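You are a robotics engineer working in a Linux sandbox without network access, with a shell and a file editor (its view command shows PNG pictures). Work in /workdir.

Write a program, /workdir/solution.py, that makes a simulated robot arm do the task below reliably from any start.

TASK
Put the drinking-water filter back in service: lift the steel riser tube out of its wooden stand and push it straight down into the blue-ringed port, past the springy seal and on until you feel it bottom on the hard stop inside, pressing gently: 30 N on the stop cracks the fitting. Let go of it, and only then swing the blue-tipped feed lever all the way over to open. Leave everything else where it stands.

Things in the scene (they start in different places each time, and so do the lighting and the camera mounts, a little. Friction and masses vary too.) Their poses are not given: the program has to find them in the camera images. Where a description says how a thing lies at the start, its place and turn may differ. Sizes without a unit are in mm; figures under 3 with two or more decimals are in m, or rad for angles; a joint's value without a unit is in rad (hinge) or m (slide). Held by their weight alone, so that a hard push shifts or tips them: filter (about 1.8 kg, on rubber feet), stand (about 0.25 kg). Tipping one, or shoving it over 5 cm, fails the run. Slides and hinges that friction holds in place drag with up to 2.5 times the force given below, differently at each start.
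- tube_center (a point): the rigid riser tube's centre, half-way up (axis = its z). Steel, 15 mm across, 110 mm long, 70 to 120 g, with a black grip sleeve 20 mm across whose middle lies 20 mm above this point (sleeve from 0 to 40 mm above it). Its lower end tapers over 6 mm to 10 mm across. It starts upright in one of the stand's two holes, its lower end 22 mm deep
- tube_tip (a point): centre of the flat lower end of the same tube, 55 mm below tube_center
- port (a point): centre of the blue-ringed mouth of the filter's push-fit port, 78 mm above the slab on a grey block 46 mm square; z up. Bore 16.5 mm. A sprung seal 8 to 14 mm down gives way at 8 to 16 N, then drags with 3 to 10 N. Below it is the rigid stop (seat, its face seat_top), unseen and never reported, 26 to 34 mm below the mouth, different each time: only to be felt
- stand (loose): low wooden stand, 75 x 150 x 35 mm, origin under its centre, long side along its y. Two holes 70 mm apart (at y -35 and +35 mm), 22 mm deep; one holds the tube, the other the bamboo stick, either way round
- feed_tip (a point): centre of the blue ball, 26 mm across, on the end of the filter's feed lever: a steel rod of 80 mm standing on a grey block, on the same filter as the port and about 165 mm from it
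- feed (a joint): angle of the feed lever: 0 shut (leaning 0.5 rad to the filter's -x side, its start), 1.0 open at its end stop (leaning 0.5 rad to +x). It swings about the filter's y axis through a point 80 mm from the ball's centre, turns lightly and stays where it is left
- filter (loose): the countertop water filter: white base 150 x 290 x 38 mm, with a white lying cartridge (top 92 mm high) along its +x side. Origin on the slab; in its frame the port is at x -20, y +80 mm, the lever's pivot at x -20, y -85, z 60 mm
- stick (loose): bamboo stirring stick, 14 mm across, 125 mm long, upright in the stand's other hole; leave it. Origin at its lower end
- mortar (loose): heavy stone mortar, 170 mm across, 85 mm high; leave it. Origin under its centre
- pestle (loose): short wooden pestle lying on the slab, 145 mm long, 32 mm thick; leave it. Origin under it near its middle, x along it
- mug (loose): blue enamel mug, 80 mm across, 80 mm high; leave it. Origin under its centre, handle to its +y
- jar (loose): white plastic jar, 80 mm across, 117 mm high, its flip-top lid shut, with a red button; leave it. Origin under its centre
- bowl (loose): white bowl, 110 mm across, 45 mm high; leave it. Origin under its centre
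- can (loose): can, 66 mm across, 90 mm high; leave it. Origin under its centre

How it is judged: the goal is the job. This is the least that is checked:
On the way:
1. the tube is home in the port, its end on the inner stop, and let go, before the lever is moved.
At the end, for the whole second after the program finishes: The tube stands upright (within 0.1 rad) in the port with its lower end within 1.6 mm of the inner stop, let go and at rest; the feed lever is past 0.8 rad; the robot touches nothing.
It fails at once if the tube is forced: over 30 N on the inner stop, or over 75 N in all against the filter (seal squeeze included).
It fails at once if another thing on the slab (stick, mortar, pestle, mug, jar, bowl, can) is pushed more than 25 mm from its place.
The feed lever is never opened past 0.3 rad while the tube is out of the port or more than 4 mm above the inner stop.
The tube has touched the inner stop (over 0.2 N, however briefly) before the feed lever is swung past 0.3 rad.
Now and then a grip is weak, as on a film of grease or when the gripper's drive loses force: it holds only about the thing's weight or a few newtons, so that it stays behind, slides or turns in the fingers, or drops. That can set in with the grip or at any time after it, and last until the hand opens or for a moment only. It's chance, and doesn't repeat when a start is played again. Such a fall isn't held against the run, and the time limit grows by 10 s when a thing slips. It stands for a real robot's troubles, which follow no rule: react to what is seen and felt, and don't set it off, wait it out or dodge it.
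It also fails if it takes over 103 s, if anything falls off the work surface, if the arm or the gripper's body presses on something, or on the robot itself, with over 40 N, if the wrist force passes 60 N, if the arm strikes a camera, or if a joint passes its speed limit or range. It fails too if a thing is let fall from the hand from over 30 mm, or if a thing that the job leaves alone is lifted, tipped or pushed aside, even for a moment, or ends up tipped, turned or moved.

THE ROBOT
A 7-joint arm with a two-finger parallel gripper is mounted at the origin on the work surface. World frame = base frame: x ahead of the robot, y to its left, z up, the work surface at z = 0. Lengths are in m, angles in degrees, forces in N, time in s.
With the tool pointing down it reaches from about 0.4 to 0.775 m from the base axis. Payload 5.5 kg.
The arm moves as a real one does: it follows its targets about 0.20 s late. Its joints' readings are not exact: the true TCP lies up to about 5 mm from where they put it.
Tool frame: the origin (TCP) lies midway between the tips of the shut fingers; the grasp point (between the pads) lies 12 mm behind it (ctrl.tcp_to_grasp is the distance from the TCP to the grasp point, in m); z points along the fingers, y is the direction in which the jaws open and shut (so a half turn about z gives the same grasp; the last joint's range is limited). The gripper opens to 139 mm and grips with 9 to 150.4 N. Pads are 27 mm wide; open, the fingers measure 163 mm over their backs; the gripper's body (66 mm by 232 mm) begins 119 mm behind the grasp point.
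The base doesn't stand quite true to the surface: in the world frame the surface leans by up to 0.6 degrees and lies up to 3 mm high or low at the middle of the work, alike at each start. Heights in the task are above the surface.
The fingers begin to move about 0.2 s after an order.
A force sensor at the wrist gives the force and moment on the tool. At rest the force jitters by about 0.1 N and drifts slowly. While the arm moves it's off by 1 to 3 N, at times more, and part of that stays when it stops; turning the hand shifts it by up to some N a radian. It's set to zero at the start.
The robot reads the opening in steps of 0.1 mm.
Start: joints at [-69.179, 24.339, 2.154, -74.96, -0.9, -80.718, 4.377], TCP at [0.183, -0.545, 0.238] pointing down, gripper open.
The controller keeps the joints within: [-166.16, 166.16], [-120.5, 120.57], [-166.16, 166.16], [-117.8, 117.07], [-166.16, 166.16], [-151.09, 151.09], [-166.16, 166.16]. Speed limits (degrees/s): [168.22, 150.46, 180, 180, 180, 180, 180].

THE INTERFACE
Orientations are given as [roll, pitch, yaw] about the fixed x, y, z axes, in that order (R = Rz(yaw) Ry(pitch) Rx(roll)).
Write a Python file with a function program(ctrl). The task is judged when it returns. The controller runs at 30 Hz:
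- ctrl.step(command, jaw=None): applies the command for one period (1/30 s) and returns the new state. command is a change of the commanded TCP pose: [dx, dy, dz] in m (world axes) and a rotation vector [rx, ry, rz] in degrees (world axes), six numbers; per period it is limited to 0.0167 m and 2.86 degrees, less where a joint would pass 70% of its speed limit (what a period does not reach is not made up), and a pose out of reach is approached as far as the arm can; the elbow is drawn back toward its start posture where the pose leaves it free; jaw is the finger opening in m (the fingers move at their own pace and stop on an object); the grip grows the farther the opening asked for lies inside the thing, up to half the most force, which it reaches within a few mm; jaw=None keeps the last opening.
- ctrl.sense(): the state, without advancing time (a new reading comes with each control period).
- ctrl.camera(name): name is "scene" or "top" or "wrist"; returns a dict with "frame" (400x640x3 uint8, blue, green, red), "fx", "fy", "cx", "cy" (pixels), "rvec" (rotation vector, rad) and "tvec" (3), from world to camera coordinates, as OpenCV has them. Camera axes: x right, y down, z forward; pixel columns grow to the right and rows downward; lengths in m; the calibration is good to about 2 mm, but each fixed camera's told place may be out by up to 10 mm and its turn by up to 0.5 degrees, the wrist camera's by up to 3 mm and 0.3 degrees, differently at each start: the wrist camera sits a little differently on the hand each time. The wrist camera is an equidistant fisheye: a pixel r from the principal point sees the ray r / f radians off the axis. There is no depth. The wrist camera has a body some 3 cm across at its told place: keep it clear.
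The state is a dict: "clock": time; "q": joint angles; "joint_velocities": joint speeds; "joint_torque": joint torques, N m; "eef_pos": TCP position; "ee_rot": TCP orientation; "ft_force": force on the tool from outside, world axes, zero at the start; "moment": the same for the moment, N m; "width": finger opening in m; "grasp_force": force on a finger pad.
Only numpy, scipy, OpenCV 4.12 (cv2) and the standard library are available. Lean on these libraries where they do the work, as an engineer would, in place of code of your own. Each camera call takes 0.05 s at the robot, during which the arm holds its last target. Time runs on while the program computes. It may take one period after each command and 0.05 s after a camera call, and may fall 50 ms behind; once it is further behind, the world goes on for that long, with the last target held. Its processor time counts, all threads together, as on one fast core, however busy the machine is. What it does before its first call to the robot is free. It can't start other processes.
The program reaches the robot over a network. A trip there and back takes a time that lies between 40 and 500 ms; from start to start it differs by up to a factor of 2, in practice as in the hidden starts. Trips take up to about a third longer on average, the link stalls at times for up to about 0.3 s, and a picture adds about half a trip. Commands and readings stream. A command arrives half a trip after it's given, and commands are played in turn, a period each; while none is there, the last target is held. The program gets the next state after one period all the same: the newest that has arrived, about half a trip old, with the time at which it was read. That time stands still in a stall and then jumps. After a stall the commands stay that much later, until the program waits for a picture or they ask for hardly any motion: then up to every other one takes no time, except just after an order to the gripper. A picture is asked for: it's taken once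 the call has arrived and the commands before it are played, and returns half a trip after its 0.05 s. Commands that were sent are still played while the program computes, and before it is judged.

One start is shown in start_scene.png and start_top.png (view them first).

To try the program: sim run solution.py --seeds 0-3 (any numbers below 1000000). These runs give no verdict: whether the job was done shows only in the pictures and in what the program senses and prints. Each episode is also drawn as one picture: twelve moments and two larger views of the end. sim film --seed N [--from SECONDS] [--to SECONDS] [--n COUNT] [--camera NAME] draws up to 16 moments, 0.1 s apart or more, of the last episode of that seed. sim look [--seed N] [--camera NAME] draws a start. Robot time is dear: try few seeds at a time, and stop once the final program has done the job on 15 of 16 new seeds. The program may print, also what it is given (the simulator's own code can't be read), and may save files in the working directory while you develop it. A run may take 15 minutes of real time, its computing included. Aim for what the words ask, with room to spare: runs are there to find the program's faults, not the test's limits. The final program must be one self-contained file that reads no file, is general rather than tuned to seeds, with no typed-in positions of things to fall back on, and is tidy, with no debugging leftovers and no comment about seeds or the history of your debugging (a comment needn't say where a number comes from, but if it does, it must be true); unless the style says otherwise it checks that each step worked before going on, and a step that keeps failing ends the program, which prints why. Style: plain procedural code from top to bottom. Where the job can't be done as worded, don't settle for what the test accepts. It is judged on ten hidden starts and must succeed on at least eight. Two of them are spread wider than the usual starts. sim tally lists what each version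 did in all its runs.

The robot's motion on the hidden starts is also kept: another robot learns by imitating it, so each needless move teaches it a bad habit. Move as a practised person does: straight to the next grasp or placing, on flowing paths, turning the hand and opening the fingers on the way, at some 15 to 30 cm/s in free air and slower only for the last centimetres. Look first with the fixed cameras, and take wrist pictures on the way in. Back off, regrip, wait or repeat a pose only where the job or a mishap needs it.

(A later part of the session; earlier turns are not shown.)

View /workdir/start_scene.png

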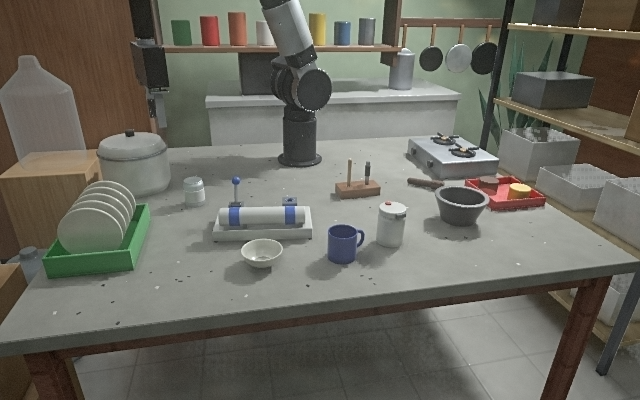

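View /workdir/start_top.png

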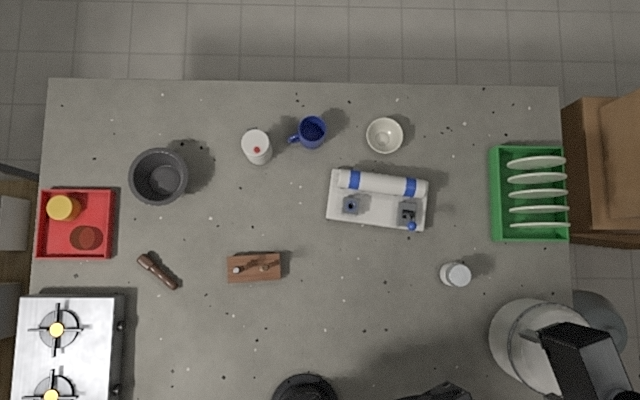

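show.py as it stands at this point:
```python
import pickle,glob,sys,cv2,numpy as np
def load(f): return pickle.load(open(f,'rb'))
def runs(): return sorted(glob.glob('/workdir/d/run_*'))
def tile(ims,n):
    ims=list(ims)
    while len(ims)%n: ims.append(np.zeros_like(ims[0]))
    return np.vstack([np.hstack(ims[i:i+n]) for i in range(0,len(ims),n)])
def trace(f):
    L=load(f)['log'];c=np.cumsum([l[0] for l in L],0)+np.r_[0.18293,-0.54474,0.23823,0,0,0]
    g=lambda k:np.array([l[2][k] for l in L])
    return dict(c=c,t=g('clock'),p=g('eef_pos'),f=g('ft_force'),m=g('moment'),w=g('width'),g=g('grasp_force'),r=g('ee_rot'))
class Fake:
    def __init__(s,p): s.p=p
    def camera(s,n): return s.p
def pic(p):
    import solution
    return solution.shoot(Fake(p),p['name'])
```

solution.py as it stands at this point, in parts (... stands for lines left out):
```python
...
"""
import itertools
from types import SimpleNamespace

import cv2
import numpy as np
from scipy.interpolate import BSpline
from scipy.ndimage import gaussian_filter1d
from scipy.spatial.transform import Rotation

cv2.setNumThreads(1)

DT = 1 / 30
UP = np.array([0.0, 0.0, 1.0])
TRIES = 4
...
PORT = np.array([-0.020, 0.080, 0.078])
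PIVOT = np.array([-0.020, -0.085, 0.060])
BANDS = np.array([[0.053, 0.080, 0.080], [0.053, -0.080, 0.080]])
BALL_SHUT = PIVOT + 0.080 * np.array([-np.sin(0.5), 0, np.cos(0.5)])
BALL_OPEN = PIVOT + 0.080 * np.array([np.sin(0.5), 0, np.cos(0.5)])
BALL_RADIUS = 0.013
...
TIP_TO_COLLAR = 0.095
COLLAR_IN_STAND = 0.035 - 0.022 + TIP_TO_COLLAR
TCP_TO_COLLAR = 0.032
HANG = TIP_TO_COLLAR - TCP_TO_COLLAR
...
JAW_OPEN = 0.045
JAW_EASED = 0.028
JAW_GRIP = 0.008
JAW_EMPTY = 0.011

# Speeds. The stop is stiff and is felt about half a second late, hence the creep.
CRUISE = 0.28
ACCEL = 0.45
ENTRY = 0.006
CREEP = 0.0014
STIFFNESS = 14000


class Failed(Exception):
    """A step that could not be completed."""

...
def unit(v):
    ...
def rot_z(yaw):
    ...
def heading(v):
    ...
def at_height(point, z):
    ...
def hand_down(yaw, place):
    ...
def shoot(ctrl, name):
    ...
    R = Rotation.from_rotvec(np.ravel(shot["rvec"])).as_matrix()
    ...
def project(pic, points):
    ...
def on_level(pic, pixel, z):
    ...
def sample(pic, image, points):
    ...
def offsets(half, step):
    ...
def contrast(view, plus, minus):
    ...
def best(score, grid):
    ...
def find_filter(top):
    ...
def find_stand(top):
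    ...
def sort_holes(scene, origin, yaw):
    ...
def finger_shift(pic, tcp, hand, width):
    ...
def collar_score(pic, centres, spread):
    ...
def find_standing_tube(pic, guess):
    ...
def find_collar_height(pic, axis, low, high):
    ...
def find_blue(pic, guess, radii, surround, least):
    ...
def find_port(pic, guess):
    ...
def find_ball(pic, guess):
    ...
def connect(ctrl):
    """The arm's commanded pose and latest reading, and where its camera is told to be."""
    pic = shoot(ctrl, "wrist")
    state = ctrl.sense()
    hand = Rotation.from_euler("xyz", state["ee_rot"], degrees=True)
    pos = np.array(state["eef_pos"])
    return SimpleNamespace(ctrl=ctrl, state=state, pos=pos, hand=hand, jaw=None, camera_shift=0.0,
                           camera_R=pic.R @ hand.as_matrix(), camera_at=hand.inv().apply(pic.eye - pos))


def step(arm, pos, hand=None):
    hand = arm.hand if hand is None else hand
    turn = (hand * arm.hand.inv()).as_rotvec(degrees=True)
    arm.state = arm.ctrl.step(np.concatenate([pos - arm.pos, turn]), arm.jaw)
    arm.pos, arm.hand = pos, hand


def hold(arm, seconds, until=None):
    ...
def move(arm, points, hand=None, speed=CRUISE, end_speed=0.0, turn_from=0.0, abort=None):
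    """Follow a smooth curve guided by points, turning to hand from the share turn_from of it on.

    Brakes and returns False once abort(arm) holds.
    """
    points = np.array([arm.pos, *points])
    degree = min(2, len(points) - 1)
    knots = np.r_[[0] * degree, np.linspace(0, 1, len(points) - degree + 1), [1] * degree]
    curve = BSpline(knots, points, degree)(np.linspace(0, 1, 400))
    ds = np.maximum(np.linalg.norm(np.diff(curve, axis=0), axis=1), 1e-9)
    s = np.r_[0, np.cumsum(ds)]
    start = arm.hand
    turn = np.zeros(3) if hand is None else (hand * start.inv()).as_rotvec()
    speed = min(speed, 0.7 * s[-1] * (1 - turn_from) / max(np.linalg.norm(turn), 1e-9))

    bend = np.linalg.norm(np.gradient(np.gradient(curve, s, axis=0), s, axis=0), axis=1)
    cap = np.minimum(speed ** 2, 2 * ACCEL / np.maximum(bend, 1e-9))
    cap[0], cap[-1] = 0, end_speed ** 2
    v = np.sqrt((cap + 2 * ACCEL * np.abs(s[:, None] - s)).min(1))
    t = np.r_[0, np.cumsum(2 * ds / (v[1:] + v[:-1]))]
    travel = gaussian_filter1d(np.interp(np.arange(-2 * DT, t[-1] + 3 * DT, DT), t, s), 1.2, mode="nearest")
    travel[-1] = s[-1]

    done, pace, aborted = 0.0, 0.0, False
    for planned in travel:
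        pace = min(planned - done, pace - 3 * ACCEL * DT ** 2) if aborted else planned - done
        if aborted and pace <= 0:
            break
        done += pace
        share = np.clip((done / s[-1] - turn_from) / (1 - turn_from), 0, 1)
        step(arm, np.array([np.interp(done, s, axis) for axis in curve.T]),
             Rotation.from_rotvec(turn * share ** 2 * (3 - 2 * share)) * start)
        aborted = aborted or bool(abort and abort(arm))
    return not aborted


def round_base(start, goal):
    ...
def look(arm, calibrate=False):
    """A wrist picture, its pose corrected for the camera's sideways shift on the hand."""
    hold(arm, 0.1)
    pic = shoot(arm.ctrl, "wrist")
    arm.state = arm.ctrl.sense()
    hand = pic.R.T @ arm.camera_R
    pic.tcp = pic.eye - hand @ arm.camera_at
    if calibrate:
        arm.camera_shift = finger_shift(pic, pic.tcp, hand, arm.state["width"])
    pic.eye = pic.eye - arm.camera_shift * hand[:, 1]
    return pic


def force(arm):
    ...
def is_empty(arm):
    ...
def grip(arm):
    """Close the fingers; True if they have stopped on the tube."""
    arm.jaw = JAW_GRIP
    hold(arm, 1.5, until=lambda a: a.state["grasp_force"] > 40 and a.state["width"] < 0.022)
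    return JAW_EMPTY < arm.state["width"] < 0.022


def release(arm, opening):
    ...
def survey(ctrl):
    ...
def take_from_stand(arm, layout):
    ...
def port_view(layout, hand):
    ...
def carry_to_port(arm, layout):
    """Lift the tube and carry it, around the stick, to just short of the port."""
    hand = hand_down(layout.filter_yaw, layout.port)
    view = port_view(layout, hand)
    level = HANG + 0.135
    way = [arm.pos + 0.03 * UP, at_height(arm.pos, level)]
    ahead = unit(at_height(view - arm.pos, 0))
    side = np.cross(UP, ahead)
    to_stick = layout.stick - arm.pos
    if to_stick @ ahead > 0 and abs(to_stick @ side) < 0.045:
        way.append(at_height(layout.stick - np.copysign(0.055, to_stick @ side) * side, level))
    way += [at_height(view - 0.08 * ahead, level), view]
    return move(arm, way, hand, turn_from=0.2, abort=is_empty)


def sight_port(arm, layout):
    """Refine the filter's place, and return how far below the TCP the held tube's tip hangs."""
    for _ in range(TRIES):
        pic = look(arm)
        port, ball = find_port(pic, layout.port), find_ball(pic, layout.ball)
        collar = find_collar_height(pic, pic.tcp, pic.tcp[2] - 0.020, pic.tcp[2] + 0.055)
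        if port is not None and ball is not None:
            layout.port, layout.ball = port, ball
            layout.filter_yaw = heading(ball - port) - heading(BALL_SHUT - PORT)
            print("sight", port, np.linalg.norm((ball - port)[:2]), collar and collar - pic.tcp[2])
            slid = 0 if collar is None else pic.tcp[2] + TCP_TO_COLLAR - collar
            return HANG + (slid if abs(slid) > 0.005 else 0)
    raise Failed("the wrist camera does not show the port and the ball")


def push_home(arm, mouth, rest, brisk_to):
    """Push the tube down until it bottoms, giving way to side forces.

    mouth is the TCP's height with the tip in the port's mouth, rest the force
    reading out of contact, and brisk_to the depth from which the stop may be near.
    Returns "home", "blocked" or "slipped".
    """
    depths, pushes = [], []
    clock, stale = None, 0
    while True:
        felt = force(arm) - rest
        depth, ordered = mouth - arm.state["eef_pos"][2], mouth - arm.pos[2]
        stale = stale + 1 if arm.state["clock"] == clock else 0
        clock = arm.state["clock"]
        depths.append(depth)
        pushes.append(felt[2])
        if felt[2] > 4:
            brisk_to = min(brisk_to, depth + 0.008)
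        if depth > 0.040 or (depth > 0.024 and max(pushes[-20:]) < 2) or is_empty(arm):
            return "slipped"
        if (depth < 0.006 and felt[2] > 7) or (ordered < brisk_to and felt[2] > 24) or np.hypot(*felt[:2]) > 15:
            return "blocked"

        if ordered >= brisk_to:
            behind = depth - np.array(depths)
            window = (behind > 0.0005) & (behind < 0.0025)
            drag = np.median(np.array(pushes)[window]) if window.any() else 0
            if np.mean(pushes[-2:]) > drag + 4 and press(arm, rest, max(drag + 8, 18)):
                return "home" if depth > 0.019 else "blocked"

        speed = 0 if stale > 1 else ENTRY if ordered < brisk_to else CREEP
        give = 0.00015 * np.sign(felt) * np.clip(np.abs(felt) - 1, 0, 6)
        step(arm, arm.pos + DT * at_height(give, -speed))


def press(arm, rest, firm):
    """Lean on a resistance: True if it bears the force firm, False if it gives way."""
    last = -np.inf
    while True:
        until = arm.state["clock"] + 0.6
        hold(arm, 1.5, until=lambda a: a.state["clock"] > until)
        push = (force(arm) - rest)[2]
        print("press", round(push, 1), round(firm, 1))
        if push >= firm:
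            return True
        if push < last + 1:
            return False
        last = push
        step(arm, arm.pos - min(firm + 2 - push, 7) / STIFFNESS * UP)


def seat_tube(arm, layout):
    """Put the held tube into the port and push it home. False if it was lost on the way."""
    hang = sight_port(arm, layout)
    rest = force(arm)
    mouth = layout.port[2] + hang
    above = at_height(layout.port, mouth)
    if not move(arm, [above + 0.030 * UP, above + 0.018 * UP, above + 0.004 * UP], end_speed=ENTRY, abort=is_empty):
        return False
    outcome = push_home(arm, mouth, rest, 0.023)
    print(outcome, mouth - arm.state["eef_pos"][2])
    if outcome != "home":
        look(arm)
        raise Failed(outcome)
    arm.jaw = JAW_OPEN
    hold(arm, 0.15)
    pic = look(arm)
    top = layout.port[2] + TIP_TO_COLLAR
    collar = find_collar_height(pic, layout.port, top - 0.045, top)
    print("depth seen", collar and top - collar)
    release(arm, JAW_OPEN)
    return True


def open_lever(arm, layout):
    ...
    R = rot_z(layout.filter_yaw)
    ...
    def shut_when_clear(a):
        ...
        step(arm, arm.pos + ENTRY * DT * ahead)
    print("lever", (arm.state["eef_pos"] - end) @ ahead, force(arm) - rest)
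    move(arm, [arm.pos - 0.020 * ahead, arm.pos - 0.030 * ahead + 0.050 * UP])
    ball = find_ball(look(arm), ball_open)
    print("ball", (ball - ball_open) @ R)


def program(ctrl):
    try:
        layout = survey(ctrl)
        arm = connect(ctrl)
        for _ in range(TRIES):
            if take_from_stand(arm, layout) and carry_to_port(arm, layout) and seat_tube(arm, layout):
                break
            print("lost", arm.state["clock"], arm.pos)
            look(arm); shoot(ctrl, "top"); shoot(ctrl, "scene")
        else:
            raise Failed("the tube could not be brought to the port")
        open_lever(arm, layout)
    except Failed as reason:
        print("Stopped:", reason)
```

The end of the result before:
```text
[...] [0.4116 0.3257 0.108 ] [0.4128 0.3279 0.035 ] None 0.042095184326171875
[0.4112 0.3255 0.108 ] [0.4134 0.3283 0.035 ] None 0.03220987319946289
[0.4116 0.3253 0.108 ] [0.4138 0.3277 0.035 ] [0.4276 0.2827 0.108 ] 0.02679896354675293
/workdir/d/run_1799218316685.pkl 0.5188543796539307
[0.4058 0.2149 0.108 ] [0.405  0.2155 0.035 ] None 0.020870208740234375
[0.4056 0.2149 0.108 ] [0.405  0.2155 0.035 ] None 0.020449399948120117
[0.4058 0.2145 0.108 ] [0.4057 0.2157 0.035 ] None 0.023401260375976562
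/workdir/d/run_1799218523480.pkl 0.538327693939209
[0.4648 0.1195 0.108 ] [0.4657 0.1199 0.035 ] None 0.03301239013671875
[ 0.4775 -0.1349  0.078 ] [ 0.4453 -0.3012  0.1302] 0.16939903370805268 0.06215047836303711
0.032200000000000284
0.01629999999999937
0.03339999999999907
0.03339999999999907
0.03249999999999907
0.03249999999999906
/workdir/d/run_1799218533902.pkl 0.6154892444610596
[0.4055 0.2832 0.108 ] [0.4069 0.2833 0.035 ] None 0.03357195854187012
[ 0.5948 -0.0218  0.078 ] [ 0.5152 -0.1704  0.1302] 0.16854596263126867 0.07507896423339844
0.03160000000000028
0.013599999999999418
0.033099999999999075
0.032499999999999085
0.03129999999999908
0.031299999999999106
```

```bash
cd /workdir; cat > go.sh <<'E'
cat solution.py rec.py $2 > dev.py; sim run dev.py --seeds $1
E
sh go.sh 4-7
```

```text
seed 4: ran (37.75 s, 0.39 s of it while the program computed)
  peaks (forces smoothed over 0.04 s; joint_speed as a share of its limit): {'wrist_N': 20.32, 'joint_speed': 0.26}
  printed:
    sight [ 0.6565019  -0.07181253  0.078     ] 0.1676338900301411 0.02649999999999919
    press 12.6 18
    press 13.6 18
    press 11.3 18
    press 11.2 18
    press 20.9 18
    home 0.03824060237003751
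    depth seen 0.03720000000000012
    lever -0.07657576761746332 [-9.09502103  3.65742672  8.86264171]
    ball [-0.00705508 -0.00149193  0.        ]
    /workdir/d/run_1799219024000.pkl
seed 5: ran (33.41 s, 0.38 s of it while the program computed)
  peaks (forces smoothed over 0.04 s; joint_speed as a share of its limit): {'wrist_N': 21.93, 'joint_speed': 0.28}
  printed:
    sight [ 0.62007336 -0.08327592  0.078     ] 0.16819263649899788 0.02709999999999918
    press 22.2 18.5
    home 0.029390219925045452
    depth seen 0.03330000000000019
    lever -0.0012858946097444306 [-4.22039622  1.02309652 -2.18839159]
    ball [ 0.00090553 -0.00067825  0.        ]
    /workdir/d/run_1799219014612.pkl
seed 6: ran (44.57 s, 0.46 s of it while the program computed)
  peaks (forces smoothed over 0.04 s; joint_speed as a share of its limit): {'wrist_N': 22.53, 'joint_speed': 0.33}
  printed:
    sight [ 0.55504999 -0.02571388  0.078     ] 0.1701355769785187 0.030699999999999117
    press 11.0 18
    press 13.2 18
    press 14.9 18
    press 7.9 18
    press 15.7 18
    press 15.1 18
    press 15.5 18
    press 13.2 18
    press 13.2 18
    press 14.6 18
    press 11.6 18
    press 11.4 18
    press 12.2 18
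    press 23.5 19.9
    home 0.03988134763900471
    depth seen 0.03000000000000025
    lever 0.0021839575308775254 [-4.20380239  0.37323258 -1.9657159 ]
    ball [0.00076069 0.00047048 0.        ]
    /workdir/d/run_1799219035128.pkl
seed 7: ran (38.02 s, 0.39 s of it while the program computed)
  peaks (forces smoothed over 0.04 s; joint_speed as a share of its limit): {'wrist_N': 20.23, 'joint_speed': 0.17}
  printed:
    sight [ 0.54617814 -0.14780087  0.078     ] 0.16881986235413268 0.01749999999999935
    press 12.9 18
    press 9.9 18
    press 9.8 18
    press 10.2 18
    press 21.4 18.6
    home 0.03629388331389352
    depth seen 0.03180000000000022
    lever 0.000943373377503612 [-4.32336282  1.97131147 -1.84570851]
    ball [ 0.00125158 -0.00018317  0.        ]
    /workdir/d/run_1799219028696.pkl
seed 4 drawn, picture: /workdir/pics/film_10_4.png
seed 5 drawn, picture: /workdir/pics/film_10_5.png
seed 6 drawn, picture: /workdir/pics/film_10_6.png
seed 7 drawn, picture: /workdir/pics/film_10_7.png
4 run
```

```bash
cd /workdir; cat >> show.py <<'E'
def plot(f,t0=0,t1=None,H=330,W=1800):
    T=trace(f);t=T['t'];t1=t1 or t[-1];im=np.full((H,W,3),255,'u1')
    X=(t-t0)/(t1-t0)*W
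    for y in range(-10,31,10): cv2.line(im,(0,int(H*.75-y*H/45)),(W,int(H*.75-y*H/45)),(200,200,200))
    for s in range(int(t0),int(t1)+1,2): cv2.putText(im,str(s),(int((s-t0)/(t1-t0)*W),H-3),0,.4,(0,0,0))
    v=np.r_[0,np.linalg.norm(np.diff(T['c'][:,:3],axis=0),axis=1)*30]
    for y,c in ((T['f'][:,0],(0,0,255)),(T['f'][:,1],(0,160,0)),(T['f'][:,2],(255,0,0)),(T['w']*500,(200,0,200)),(T['g']/3,(0,170,255)),(T['p'][:,2]*200-20,(0,0,0)),(v*100,(160,160,0))):
        cv2.polylines(im,[np.c_[X,H*.75-y*H/45].astype(np.int32)],False,c,1,cv2.LINE_AA)
    cv2.putText(im,f[-10:],(5,15),0,.5,(0,0,0))
    return im
def by(*k): return [[f for f in runs() if f.endswith(str(x)+'.pkl')][-1] for x in k]
def crops(f,sc=2.2): return [cv2.resize(p['frame'][130:290,230:410],None,fx=sc,fy=sc,interpolation=cv2.INTER_CUBIC) for p in load(f)['pics'] if p['name']=='wrist'][1:]
E
python3 -c "
from show import *
F=by(24000,14612,35128,28696)
cv2.imwrite('m.png',np.vstack([plot(f) for f in F]))
cv2.imwrite('m2.png',tile(sum([crops(f) for f in F],[]),4))"
```

View /workdir/m.png

View /workdir/m2.png

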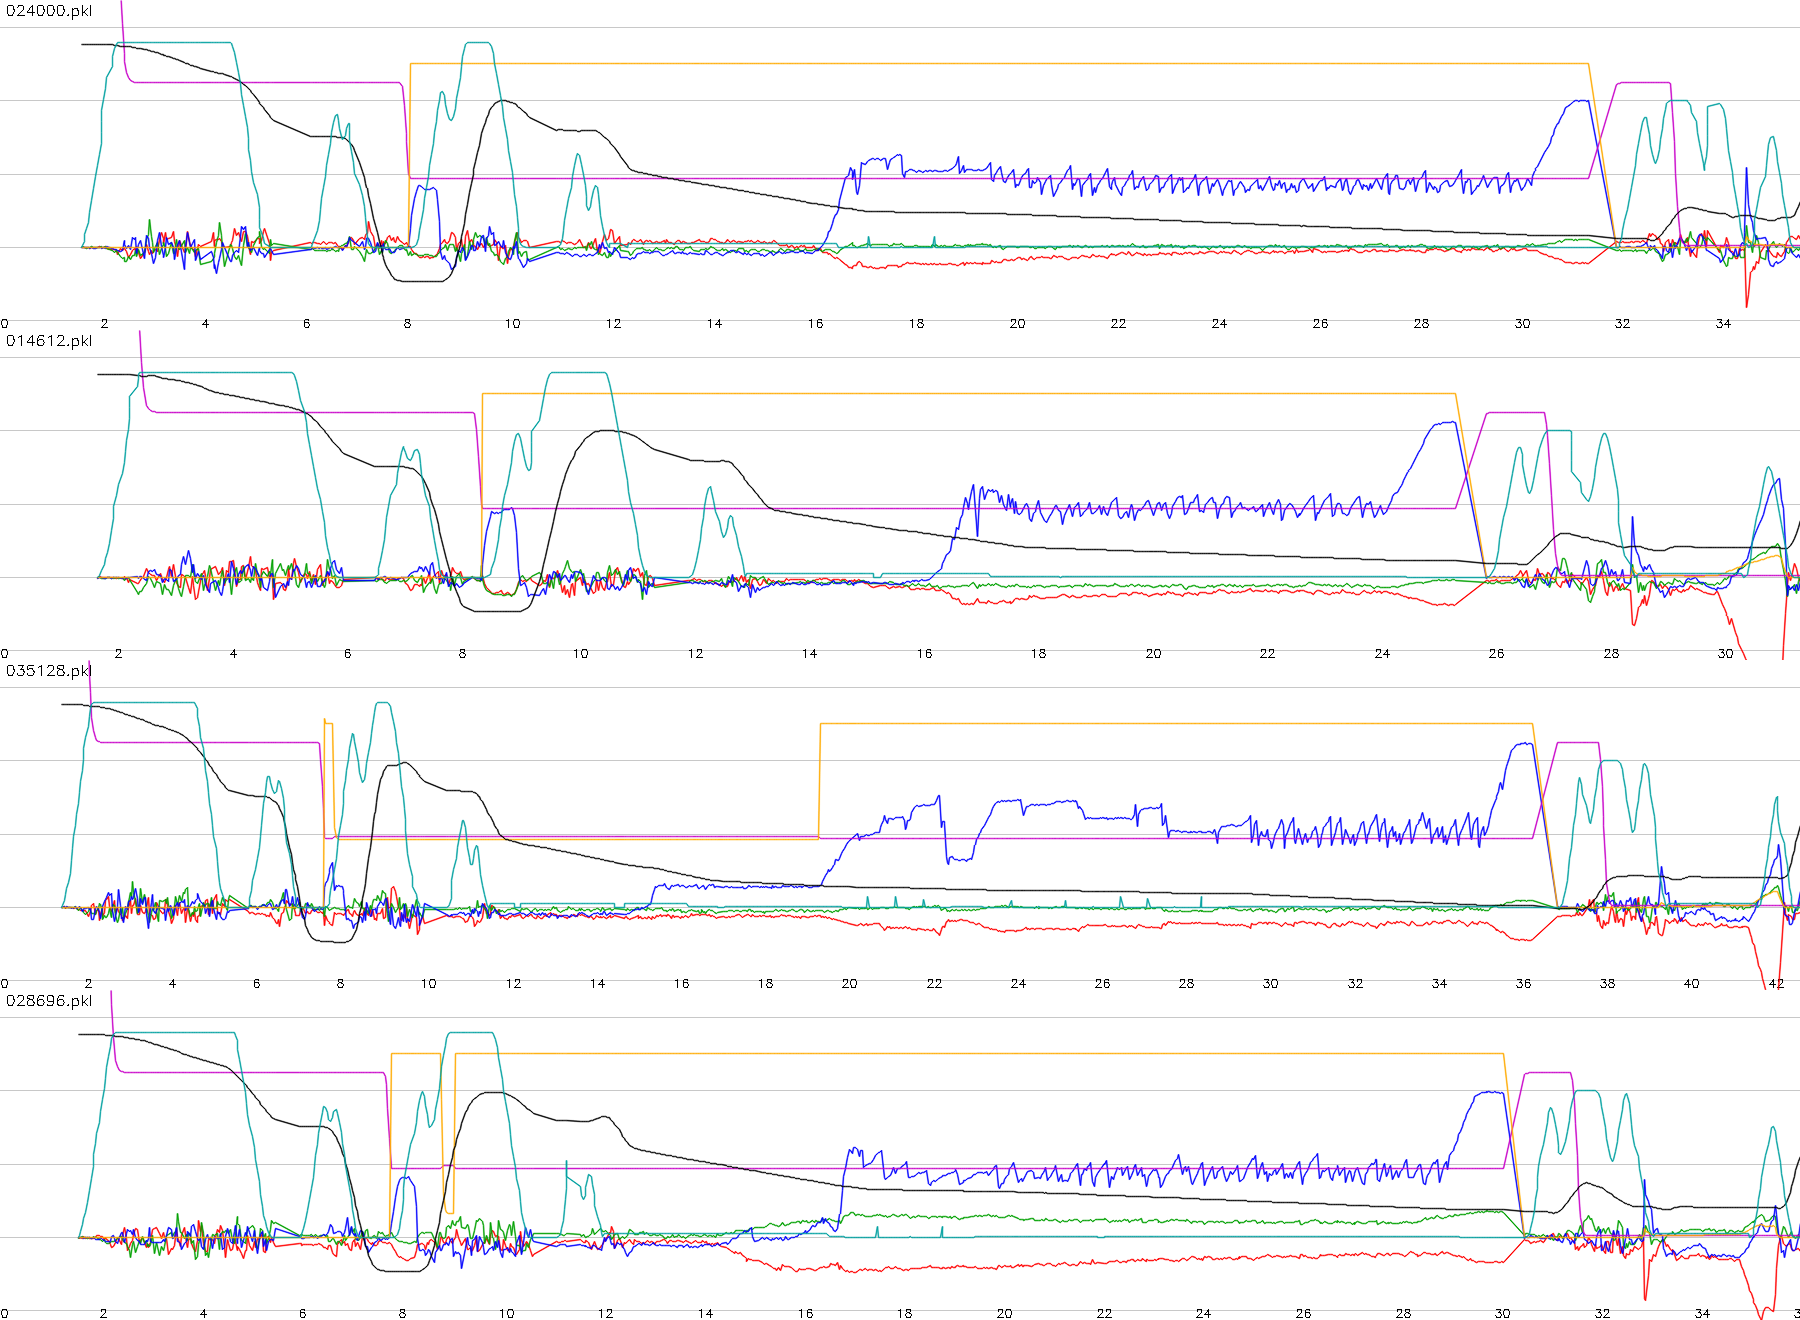

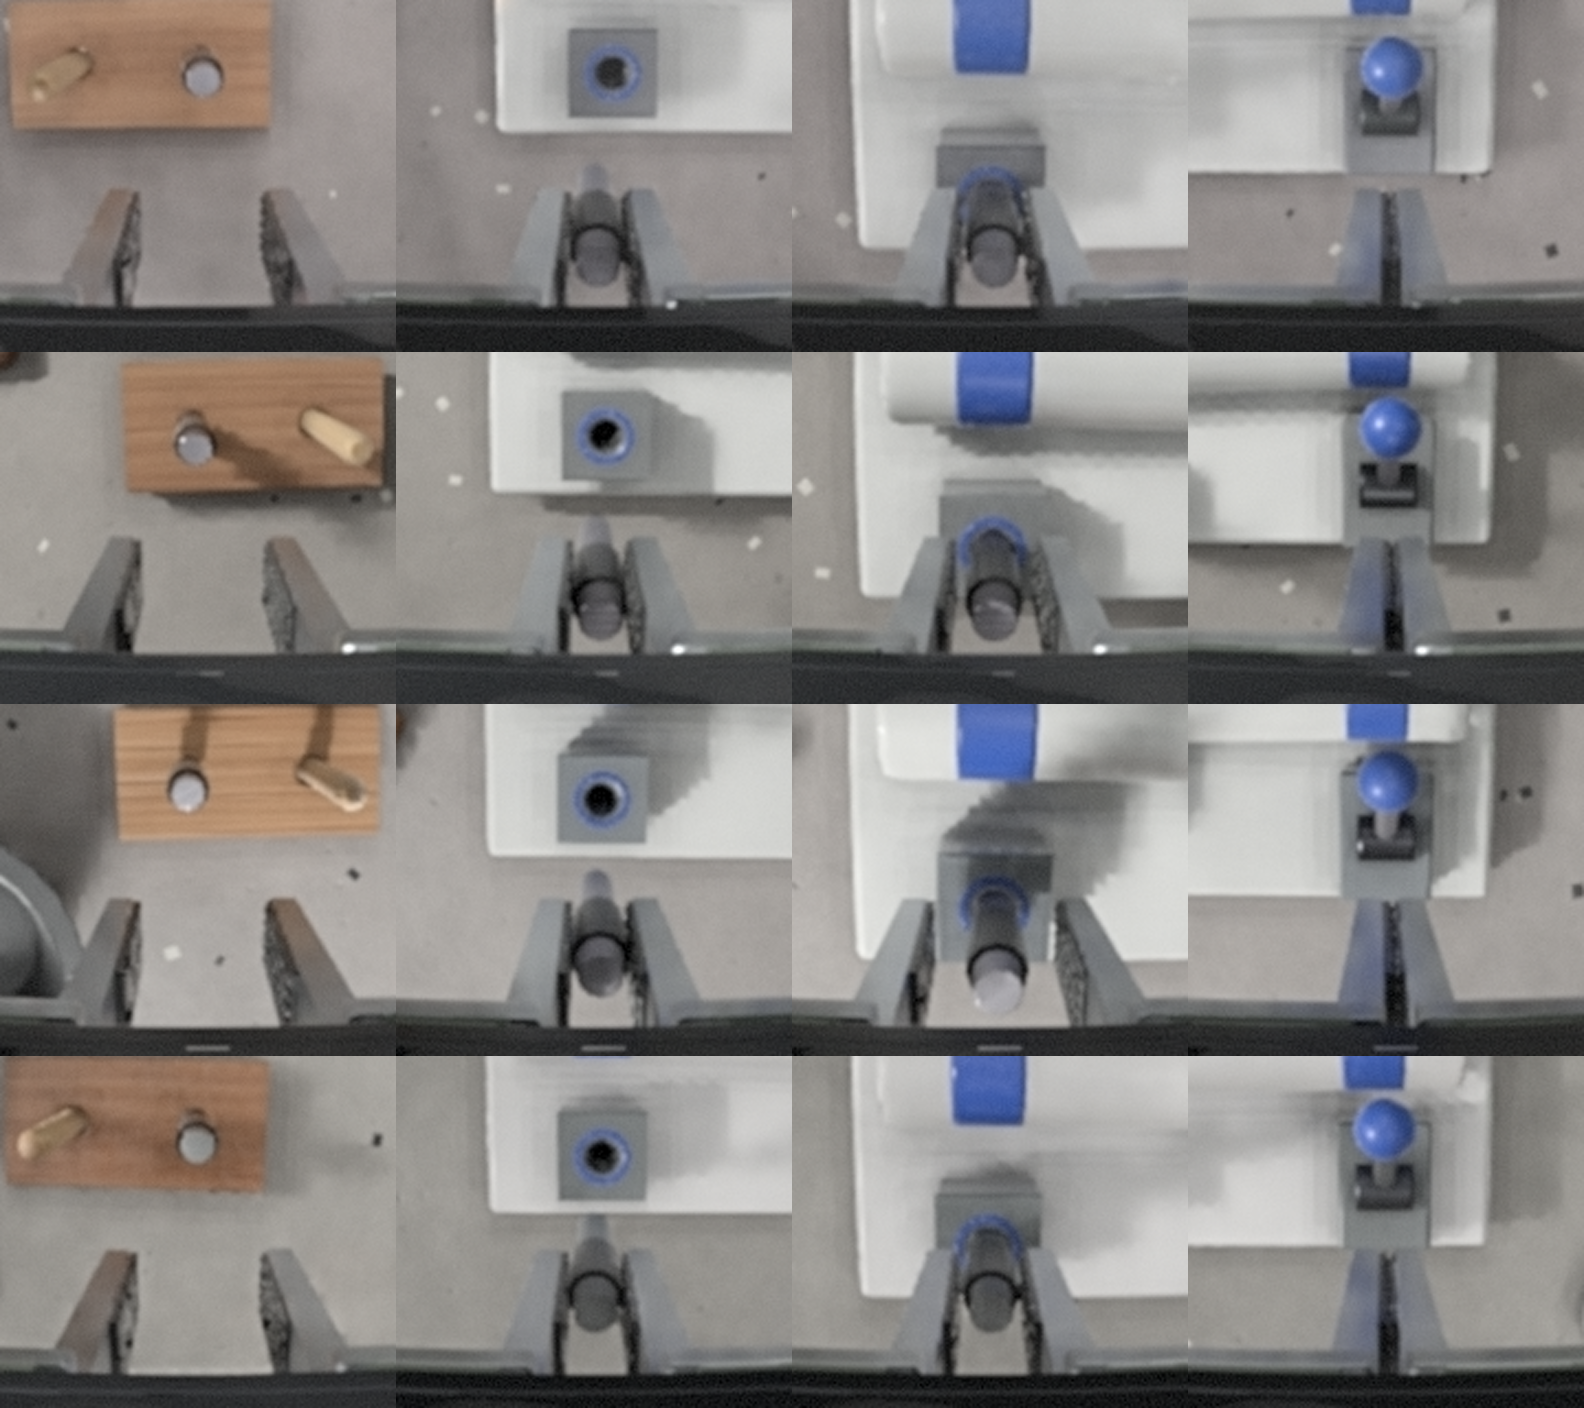

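```bash
cd /workdir; cat >> show.py <<'E'
def landmarks(f):
    T=trace(f);z=T['p'][:,2]*1000;F=T['f'][:,2]
    held=np.where((T['g']>20)&(T['w']>0.012))[0];e=held[-1]
    top=np.argmax(z[held[0]:e])+held[0]
    k=top+np.argmax(z[top:]<0.078e3+63+8);k0=k
    F=F-np.median(F[k:k+10]);on=k+np.argmax(F[k:]>5.5)
    pk=on+np.argmax(F[on:e]);drag=np.median(F[on:pk]);st=pk
    while F[st]>drag+2.5: st-=1
    return dict(onset=round(141-z[on],1),stop=round(141-z[st],1),gap=round(z[on]-z[st],1),drag=round(drag,1),seal=round(F[on:st].max(),1),peak=round(F[pk],1),lat=np.abs(T['f'][on:st,:2]-T['f'][k0,:2]).max(0).round(1))
E
python3 -c "
from show import *
for f in by(33902,23480,24000,14612,35128,28696): print({k:np.round(v,1).tolist() for k,v in landmarks(f).items()})
np.set_printoptions(precision=1,suppress=True,linewidth=170)
T=trace(by(14612)[0]);k=np.searchsorted(T['t'],28.0)
for i in range(k,k+100,2): print(T['t'][i].round(2),T['c'][i,:3]*1000,T['p'][i]*1000,T['f'][i])
"
```

```bash
cd /workdir; sim film --seed 5 --from 25.5 --to 32 --n 16 --camera scene
```

```text
{'onset': 13.0, 'stop': 30.3, 'gap': 17.4, 'drag': 11.0, 'seal': 15.6, 'peak': 32.0, 'lat': [1.1, 3.8]}
{'onset': 14.1, 'stop': 30.8, 'gap': 16.8, 'drag': 11.1, 'seal': 15.0, 'peak': 32.0, 'lat': [1.1, 1.9]}
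{'onset': 13.5, 'stop': 32.6, 'gap': 19.1, 'drag': 10.0, 'seal': 13.5, 'peak': 20.9, 'lat': [3.7, 0.7]}
{'onset': 13.5, 'stop': 29.2, 'gap': 15.7, 'drag': 10.7, 'seal': 13.7, 'peak': 22.2, 'lat': [2.9, 1.1]}
{'onset': 26.4, 'stop': 39.8, 'gap': 13.3, 'drag': 12.1, 'seal': 16.2, 'peak': 23.4, 'lat': [2.7, 0.7]}
{'onset': 6.0, 'stop': 21.7, 'gap': 15.7, 'drag': 9.1, 'seal': 12.5, 'peak': 20.0, 'lat': [3.5, 2.8]}
28.01 [ 551.8 -239.   120.2] [ 503.6 -185.8  124.2] [-0.4  0.7  1.6]
28.08 [ 564.5 -240.8  120.2] [ 503.3 -197.3  123.5] [-2.4 -0.7  1.5]
28.14 [ 575.9 -242.4  120.2] [ 502.8 -208.8  122.6] [-0.9 -0.7  1.1]
28.21 [ 585.2 -243.8  120.2] [ 503.3 -219.2  121.8] [-1.2 -0.9  0.8]
28.27 [ 592.6 -244.8  120.2] [ 505.5 -225.9  121.1] [-1.8 -0.9 -0.4]
28.27 [ 598.  -245.6  120.2] [ 505.5 -225.9  121.1] [-1.8 -0.9 -0.4]
28.33 [ 601.4 -246.1  120.2] [ 510.3 -230.7  120.7] [-0.8 -1.5  1.2]
28.47 [ 603.  -246.3  120.2] [ 526.6 -235.2  120.9] [-1.7 -0.6 -0.8]
28.54 [ 603.3 -246.4  120.2] [ 538.  -237.4  121.2] [-6.6  0.   4.6]
28.61 [ 603.5 -246.4  120.2] [ 549.6 -239.4  121.1] [-4.1 -2.1  2.9]
28.68 [ 603.9 -246.5  120.2] [ 561.5 -241.   120.6] [-3.  -1.8  1.3]
28.72 [ 604.3 -246.5  120.2] [ 569.7 -242.   120. ] [-2.4 -1.7  1.5]
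28.79 [ 604.7 -246.6  120.2] [ 579.3 -243.2  119.3] [-2.9 -0.7  1.6]
28.84 [ 605.1 -246.6  120.2] [ 585.4 -244.   118.8] [-0.5 -0.7  1.1]
28.93 [ 605.5 -246.7  120.2] [ 593.9 -245.   118.3] [-1.3 -1.5 -1.2]
29.0 [ 605.9 -246.7  120.2] [ 597.7 -245.5  118.1] [-1.  -0.6 -2. ]
29.07 [ 606.3 -246.8  120.2] [ 600.1 -245.9  118.6] [-1.2 -1.  -2.7]
29.13 [ 606.7 -246.9  120.2] [ 601.6 -246.3  119.6] [-1.6 -0.7 -1.8]
29.2 [ 607.1 -246.9  120.2] [ 602.7 -246.6  120.6] [-1.6 -1.  -1.4]
29.28 [ 607.5 -247.   120.2] [ 603.6 -246.8  121.3] [-1.5 -0.4 -1.4]
29.33 [ 607.9 -247.   120.2] [ 604.2 -246.9  121.5] [-1.9 -0.4 -1.1]
29.4 [ 608.3 -247.1  120.2] [ 604.6 -247.   121.3] [-1.7 -0.9 -1.2]
29.42 [ 608.7 -247.1  120.2] [ 604.8 -247.   121.2] [-1.8 -0.8 -1. ]
29.49 [ 609.1 -247.2  120.2] [ 605.3 -247.1  121. ] [-1.6 -0.6 -0.1]
29.61 [ 609.5 -247.3  120.2] [ 605.9 -247.1  120.7] [-1.6 -0.9  0. ]
29.66 [ 609.9 -247.3  120.2] [ 606.2 -247.2  120.6] [-1.7 -0.7 -0.5]
29.72 [ 610.3 -247.4  120.2] [ 606.6 -247.2  120.6] [-1.9 -1.  -0.6]
29.76 [ 610.7 -247.4  120.2] [ 606.7 -247.2  120.5] [-2.  -0.8 -0.9]
29.82 [ 611.1 -247.5  120.2] [ 607.  -247.3  120.5] [-2.2 -0.9 -1.3]
29.93 [ 611.5 -247.5  120.2] [ 607.6 -247.4  120.4] [-2.3 -1.1 -1.5]
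30.0 [ 611.9 -247.6  120.2] [ 608.  -247.4  120.4] [-1.9 -0.7 -1.3]
30.08 [ 612.3 -247.6  120.2] [ 608.3 -247.4  120.4] [-3.6 -0.6 -1.6]
30.14 [ 612.7 -247.7  120.2] [ 608.4 -247.5  120.3] [-4.9 -0.3 -1.4]
30.18 [ 613.1 -247.8  120.2] [ 608.5 -247.5  120.3] [-5.4 -0.1 -1.1]
30.24 [ 613.4 -247.8  120.2] [ 608.7 -247.6  120.3] [-5.5  0.2  0.1]
30.33 [ 613.8 -247.9  120.2] [ 608.9 -247.6  120.3] [-8.2  0.9  0.6]
30.41 [ 614.2 -247.9  120.2] [ 609.  -247.6  120.2] [-9.9  1.3  1.3]
30.48 [ 614.2 -247.9  120.2] [ 609.  -247.7  120.2] [-11.    1.6   2.2]
30.54 [ 613.7 -247.9  120.2] [ 609.1 -247.7  120.2] [-11.7   1.9   3.1]
30.58 [ 611.7 -247.6  120.5] [ 609.3 -247.7  120.2] [-12.2   2.5   4.3]
30.64 [ 607.9 -247.   121.6] [ 609.5 -247.8  120.3] [-13.1   2.6   5.7]
30.72 [ 603.  -246.3  125. ] [ 609.8 -247.8  120.3] [-14.    3.1   7.3]
30.79 [ 597.9 -245.6  131.1] [ 610.  -247.9  120.4] [-15.    3.4   8.7]
30.86 [ 593.4 -244.9  139.7] [ 610.3 -247.9  120.5] [-15.9   3.7  10.5]
30.94 [ 589.9 -244.4  148.9] [ 610.6 -248.   120.6] [-17.    4.2  12.1]
31.01 [ 587.6 -244.1  156.9] [ 610.7 -248.   120.6] [-17.8   4.2  12.8]
31.08 [ 586.1 -243.9  163. ] [ 610.4 -248.   120.4] [-16.1   4.2  13.5]
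31.14 [ 585.2 -243.8  167.2] [ 609.1 -247.6  119.7] [-9.3  1.1  9.4]
31.21 [ 584.7 -243.7  169.5] [ 608.3 -247.4  119.9] [-1.2 -2.6 -2.4]
31.27 [ 584.6 -243.7  170.2] [ 605.9 -246.4  121.7] [-0.4 -1.6 -1.7]
```

```text
picture: /workdir/pics/part_0_5.png
```

```bash
cd /workdir; python3 - <<'E'
s=open('solution.py').read()
def rep(a,b):
    global s
    assert s.count(a)==1,a
    s=s.replace(a,b)
rep("from scipy.ndimage import gaussian_filter1d\n","")
rep("CREEP = 0.0014","CREEP = 0.0015")
rep("jaw=None, camera_shift=0.0,","speed=0.0, jaw=None, camera_shift=0.0,")
rep("    arm.pos, arm.hand = pos, hand\n","    arm.speed = np.linalg.norm(pos - arm.pos) / DT\n    arm.pos, arm.hand = pos, hand\n")
rep("cap[0], cap[-1] = 0, end_speed ** 2","cap[0], cap[-1] = arm.speed ** 2, end_speed ** 2")
rep("""    travel = gaussian_filter1d(np.interp(np.arange(-2 * DT, t[-1] + 3 * DT, DT), t, s), 1.2, mode="nearest")
    travel[-1] = s[-1]
""","""    travel = np.interp(np.linspace(0, t[-1], int(t[-1] / DT) + 2)[1:], t, s)
""")
rep("    hold(arm, 0.1)\n    pic","    hold(arm, 0.15)\n    pic")
rep("""tube.\"\"\"
    arm.jaw = JAW_GRIP""","""tube.\"\"\"
    hold(arm, 0.15)
    arm.jaw = JAW_GRIP""")
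rep("level = HANG + 0.135","level = HANG + 0.128")
a=s.index("def sight_port");b=s.index("def press")
s=s[:a]+'''def sight_port(arm, layout):
    """Refine the filter's place, and return where the held tube's tip is from the TCP."""
    for _ in range(TRIES):
        pic = look(arm)
        port, ball = find_port(pic, layout.port), find_ball(pic, layout.ball)
        if port is not None and ball is not None:
            layout.port, layout.ball = port, ball
            layout.filter_yaw = heading(ball - port) - heading(BALL_SHUT - PORT)
            return tip_in_hand(arm, pic)
    raise Failed("the wrist camera does not show the port and the ball")


def tip_in_hand(arm, pic):
    """The upright tube's tip from the TCP.

    A shift toward the camera looks like a slide down; a small difference is
    taken for the first, anything beyond for the second.
    """
    collar = find_collar_height(pic, pic.tcp, pic.tcp[2] - 0.020, pic.tcp[2] + 0.060)
    low = 0 if collar is None else pic.tcp[2] + TCP_TO_COLLAR - collar
    print("low", low)
    shift = np.clip(low, -0.004, 0.004)
    return arm.hand.apply([0.3 * shift, 0, HANG + low - shift])


def push_home(arm, mouth, rest, past_seal):
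    """Push the tube down until it bottoms, giving way to side forces.

    mouth is the TCP's height with the tip in the port's mouth and rest the force
    reading out of contact. The seal is the landmark: the stop lies 12 to 21 mm
    beyond where it is first felt. Returns "home", "blocked" or "slipped", and
    whether the seal was passed.
    """
    depths, pushes = [], []
    seal = None
    clock, stale = None, 0
    while True:
        felt = force(arm) - rest
        depth, ordered = mouth - arm.state["eef_pos"][2], mouth - arm.pos[2]
        stale = stale + 1 if arm.state["clock"] == clock else 0
        clock = arm.state["clock"]
        depths.append(depth)
        pushes.append(felt[2])
        if seal is None and felt[2] > 5.5:
            seal = depth
        creeping = past_seal or (seal is not None and ordered > seal + 0.010)

        weak = arm.state["grasp_force"] < 45
        if depth > 0.040 or (depth > 0.021 and (weak or (seal is None and not past_seal))):
            return "slipped", past_seal or max(pushes) > 7
        if felt[2] > (7 if depth < 0.004 else 24) and not creeping or np.hypot(*felt[:2]) > 15:
            return "blocked", past_seal
        if creeping:
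            behind = depth - np.array(depths)
            window = (behind > 0.0005) & (behind < 0.0025)
            drag = np.median(np.array(pushes)[window]) if window.any() else 0
            if np.mean(pushes[-2:]) > drag + 4 and press(arm, rest, max(drag + 8, 18)):
                print("seal", seal, "stop", depth, "drag", drag)
                return "home" if depth > 0.018 else "blocked", past_seal

        speed = 0 if stale > 1 else CREEP if creeping else ENTRY
        give = 0.00015 * np.sign(felt) * np.clip(np.abs(felt) - 1, 0, 6)
        step(arm, arm.pos + DT * at_height(give, -speed))


'''+s[b:]
a=s.index("def seat_tube");b=s.index("def program")
s=s[:a]+'''def regrip_in_port(arm, layout):
    """Take a fresh grip on the sleeve of the tube that stands in the port; return the tip from the TCP."""
    pic = look(arm)
    collar = find_collar_height(pic, pic.tcp, pic.tcp[2], pic.tcp[2] + 0.070)
    if collar is None:
        raise Failed("the tube slipped in the port and cannot be seen")
    print("regrip", collar - pic.tcp[2], layout.port[2] + TIP_TO_COLLAR - collar)
    release(arm, JAW_EASED)
    move(arm, [at_height(arm.pos, collar - TCP_TO_COLLAR)])
    if not grip(arm):
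        raise Failed("the tube in the port could not be gripped again")
    return -HANG * UP


def seat_tube(arm, layout):
    """Put the held tube into the port and push it home. False if it was lost on the way."""
    tip = sight_port(arm, layout)
    rest = force(arm)
    entry = layout.port - tip
    if not move(arm, [entry + 0.030 * UP, entry + 0.018 * UP, entry + 0.004 * UP], end_speed=ENTRY, abort=is_empty):
        return False
    past_seal = False
    for _ in range(TRIES):
        outcome, past_seal = push_home(arm, layout.port[2] - tip[2], rest, past_seal)
        print(outcome, past_seal, arm.state["clock"])
        if outcome == "home":
            break
        if outcome == "blocked":
            look(arm)
            raise Failed(outcome)
        if is_empty(arm):
            return False
        tip = regrip_in_port(arm, layout)
    arm.jaw = JAW_OPEN
    pic = look(arm)
    top = layout.port[2] + TIP_TO_COLLAR
    collar = find_collar_height(pic, layout.port, top - 0.045, top)
    print("depth seen", collar and top - collar)
    release(arm, JAW_OPEN)
    return True


def open_lever(arm, layout):
    """Back away from the tube, and push the ball over to its end stop with the shut fingers."""
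    R = rot_z(layout.filter_yaw)
    ahead = R[:, 0]
    ball_open = layout.ball + R @ (BALL_OPEN - BALL_SHUT)
    to_tcp = -(BALL_RADIUS + 0.012) * ahead - 0.010 * UP
    clear = arm.pos - 0.045 * ahead + 0.012 * UP
    touch = layout.ball + to_tcp
    end = ball_open + to_tcp

    def shut_when_clear(a):
        if (a.pos - layout.port) @ ahead < -0.035:
            a.jaw = 0.0
        return False

    move(arm, [clear, clear - 0.040 * ahead + 0.010 * UP, touch - 0.040 * ahead, touch - 0.020 * ahead, touch],
         end_speed=0.04, abort=shut_when_clear)
    move(arm, [touch + 0.008 * ahead], speed=0.04, end_speed=0.04)
    move(arm, [end - 0.005 * ahead], speed=0.09, end_speed=0.003)
    rest = None
    while (arm.pos - end) @ ahead < 0.009:
        step(arm, arm.pos + 0.003 * DT * ahead)
        if rest is None and (arm.state["eef_pos"] - end) @ ahead > -0.007:
            rest = force(arm)
        if rest is not None and (rest - force(arm)) @ ahead > 2.5:
            break
    print("lever", (arm.state["eef_pos"] - end) @ ahead, force(arm) - rest)
    move(arm, [arm.pos - 0.020 * ahead, arm.pos - 0.030 * ahead + 0.050 * UP])
    ball = find_ball(look(arm), ball_open)
    print("ball", (ball - ball_open) @ R)


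'''+s[b:]
open('solution.py','w').write(s)
E
sh go.sh 8-15
```

```text
seed 8: ran (30.82 s, 0.38 s of it while the program computed)
  peaks (forces smoothed over 0.04 s; joint_speed as a share of its limit): {'wrist_N': 20.62, 'joint_speed': 0.26}
  printed:
    low 0.0037000000000008415
    press 21.1 18
    seal 0.014514024821889848 stop 0.03062682431100927 drag 9.044312612639537
    home False 21.5667
    depth seen 0.03210000000000021
    lever 0.0019095136603941342 [-3.14169703 -0.6083119   2.84571115]
    ball [0.00085282 0.00026964 0.        ]
    /workdir/d/run_1799219381000.pkl
seed 9: ran (31.32 s, 0.42 s of it while the program computed)
  peaks (forces smoothed over 0.04 s; joint_speed as a share of its limit): {'wrist_N': 22.81, 'joint_speed': 0.22}
  printed:
    low 0.0016000000000008785
    press 23.4 19.1
    seal 0.014042874407576511 stop 0.03127858073520441 drag 11.124034985401304
    home False 22.4833
    depth seen 0.032400000000000206
    lever 1.057957380600242e-05 [-2.62711764  0.38057091  0.25401707]
    ball [0.00045655 0.00033401 0.        ]
    /workdir/d/run_1799219377534.pkl
seed 10: ran (30.42 s, 0.44 s of it while the program computed)
  peaks (forces smoothed over 0.04 s; joint_speed as a share of its limit): {'wrist_N': 18.74, 'joint_speed': 0.16}
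  printed:
    low 0.004600000000000826
    press 19.1 18
    seal 0.013904399292832686 stop 0.03138518325918696 drag 9.63997044758695
    home False 21.425
    depth seen 0.034200000000000175
    lever 0.0014148050658392398 [-2.7058742   0.93278051  0.36385344]
    ball [-0.00042767 -0.00173698  0.        ]
    /workdir/d/run_1799219373700.pkl
seed 11: ran (32.57 s, 0.42 s of it while the program computed)
  peaks (forces smoothed over 0.04 s; joint_speed as a share of its limit): {'wrist_N': 22.69, 'joint_speed': 0.19}
  printed:
    low 0.004300000000000831
    press 22.8 18.5
    seal 0.01426000706679767 stop 0.030441618203716186 drag 10.470481697569411
    home False 23.075
    depth seen 0.033600000000000185
    lever 0.0026536804953927835 [-2.30408354  1.20714465  0.32514843]
    ball [-0.0003824  -0.00011735  0.        ]
    /workdir/d/run_1799219379592.pkl
seed 12: ran (30.51 s, 0.54 s of it while the program computed)
  peaks (forces smoothed over 0.04 s; joint_speed as a share of its limit): {'wrist_N': 22.78, 'joint_speed': 0.21}
  printed:
    low 0.002200000000000868
    press 23.5 19.2
    seal 0.016110894232909137 stop 0.03293026153862552 drag 11.188670817907678
    home False 21.8417
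    depth seen None
    lever 0.0006419194886461894 [-2.47975664  0.65893753  0.04947969]
    ball [ 0.00125608 -0.00014922  0.        ]
    /workdir/d/run_1799219412842.pkl
seed 13: ran (26.85 s, 0.36 s of it while the program computed)
  peaks (forces smoothed over 0.04 s; joint_speed as a share of its limit): {'wrist_N': 20.48, 'joint_speed': 0.27}
  printed:
    low 0.0007000000000008944
    press 20.5 18
    seal 0.01705741584612243 stop 0.027322567131807432 drag 8.847354904202025
    home False 17.825
    depth seen 0.02940000000000026
    lever 0.0011530421934912727 [-2.48735863  0.84718164 -1.45639215]
    ball [0.00276552 0.00043804 0.        ]
    /workdir/d/run_1799219409318.pkl
seed 14: ran (32.18 s, 0.67 s of it while the program computed)
  peaks (forces smoothed over 0.04 s; joint_speed as a share of its limit): {'wrist_N': 23.8, 'joint_speed': 0.19}
  printed:
    low 0.0016000000000008785
    press 24.6 18.5
    seal 0.015107794997919394 stop 0.03210307692340991 drag 10.504613015785434
    home False 23.0167
    depth seen 0.034200000000000175
    lever 0.001170197853820763 [-2.48311427 -0.4930728  -0.27525578]
    ball [ 0.00148577 -0.00071587  0.        ]
    /workdir/d/run_1799219419481.pkl
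seed 15: ran (29.13 s, 0.29 s of it while the program computed)
  peaks (forces smoothed over 0.04 s; joint_speed as a share of its limit): {'wrist_N': 21.56, 'joint_speed': 0.17}
  printed:
    low 0.002200000000000868
    press 21.8 18.3
    seal 0.014313631141177813 stop 0.027822723722483803 drag 10.29886910551963
    home False 20.0083
    depth seen 0.030600000000000238
    lever 0.001166152665433572 [-3.94031176  1.27818355  0.90484649]
    ball [0.00038419 0.00011135 0.        ]
    /workdir/d/run_1799219420501.pkl
seed 8 drawn, picture: /workdir/pics/film_18_8.png
seed 9 drawn, picture: /workdir/pics/film_18_9.png
seed 10 drawn, picture: /workdir/pics/film_18_10.png
seed 11 drawn, picture: /workdir/pics/film_18_11.png
seed 12 drawn, picture: /workdir/pics/film_18_12.png
seed 13 drawn, picture: /workdir/pics/film_18_13.png
seed 14 drawn, picture: /workdir/pics/film_18_14.png
seed 15 drawn, picture: /workdir/pics/film_18_15.png
8 run
```

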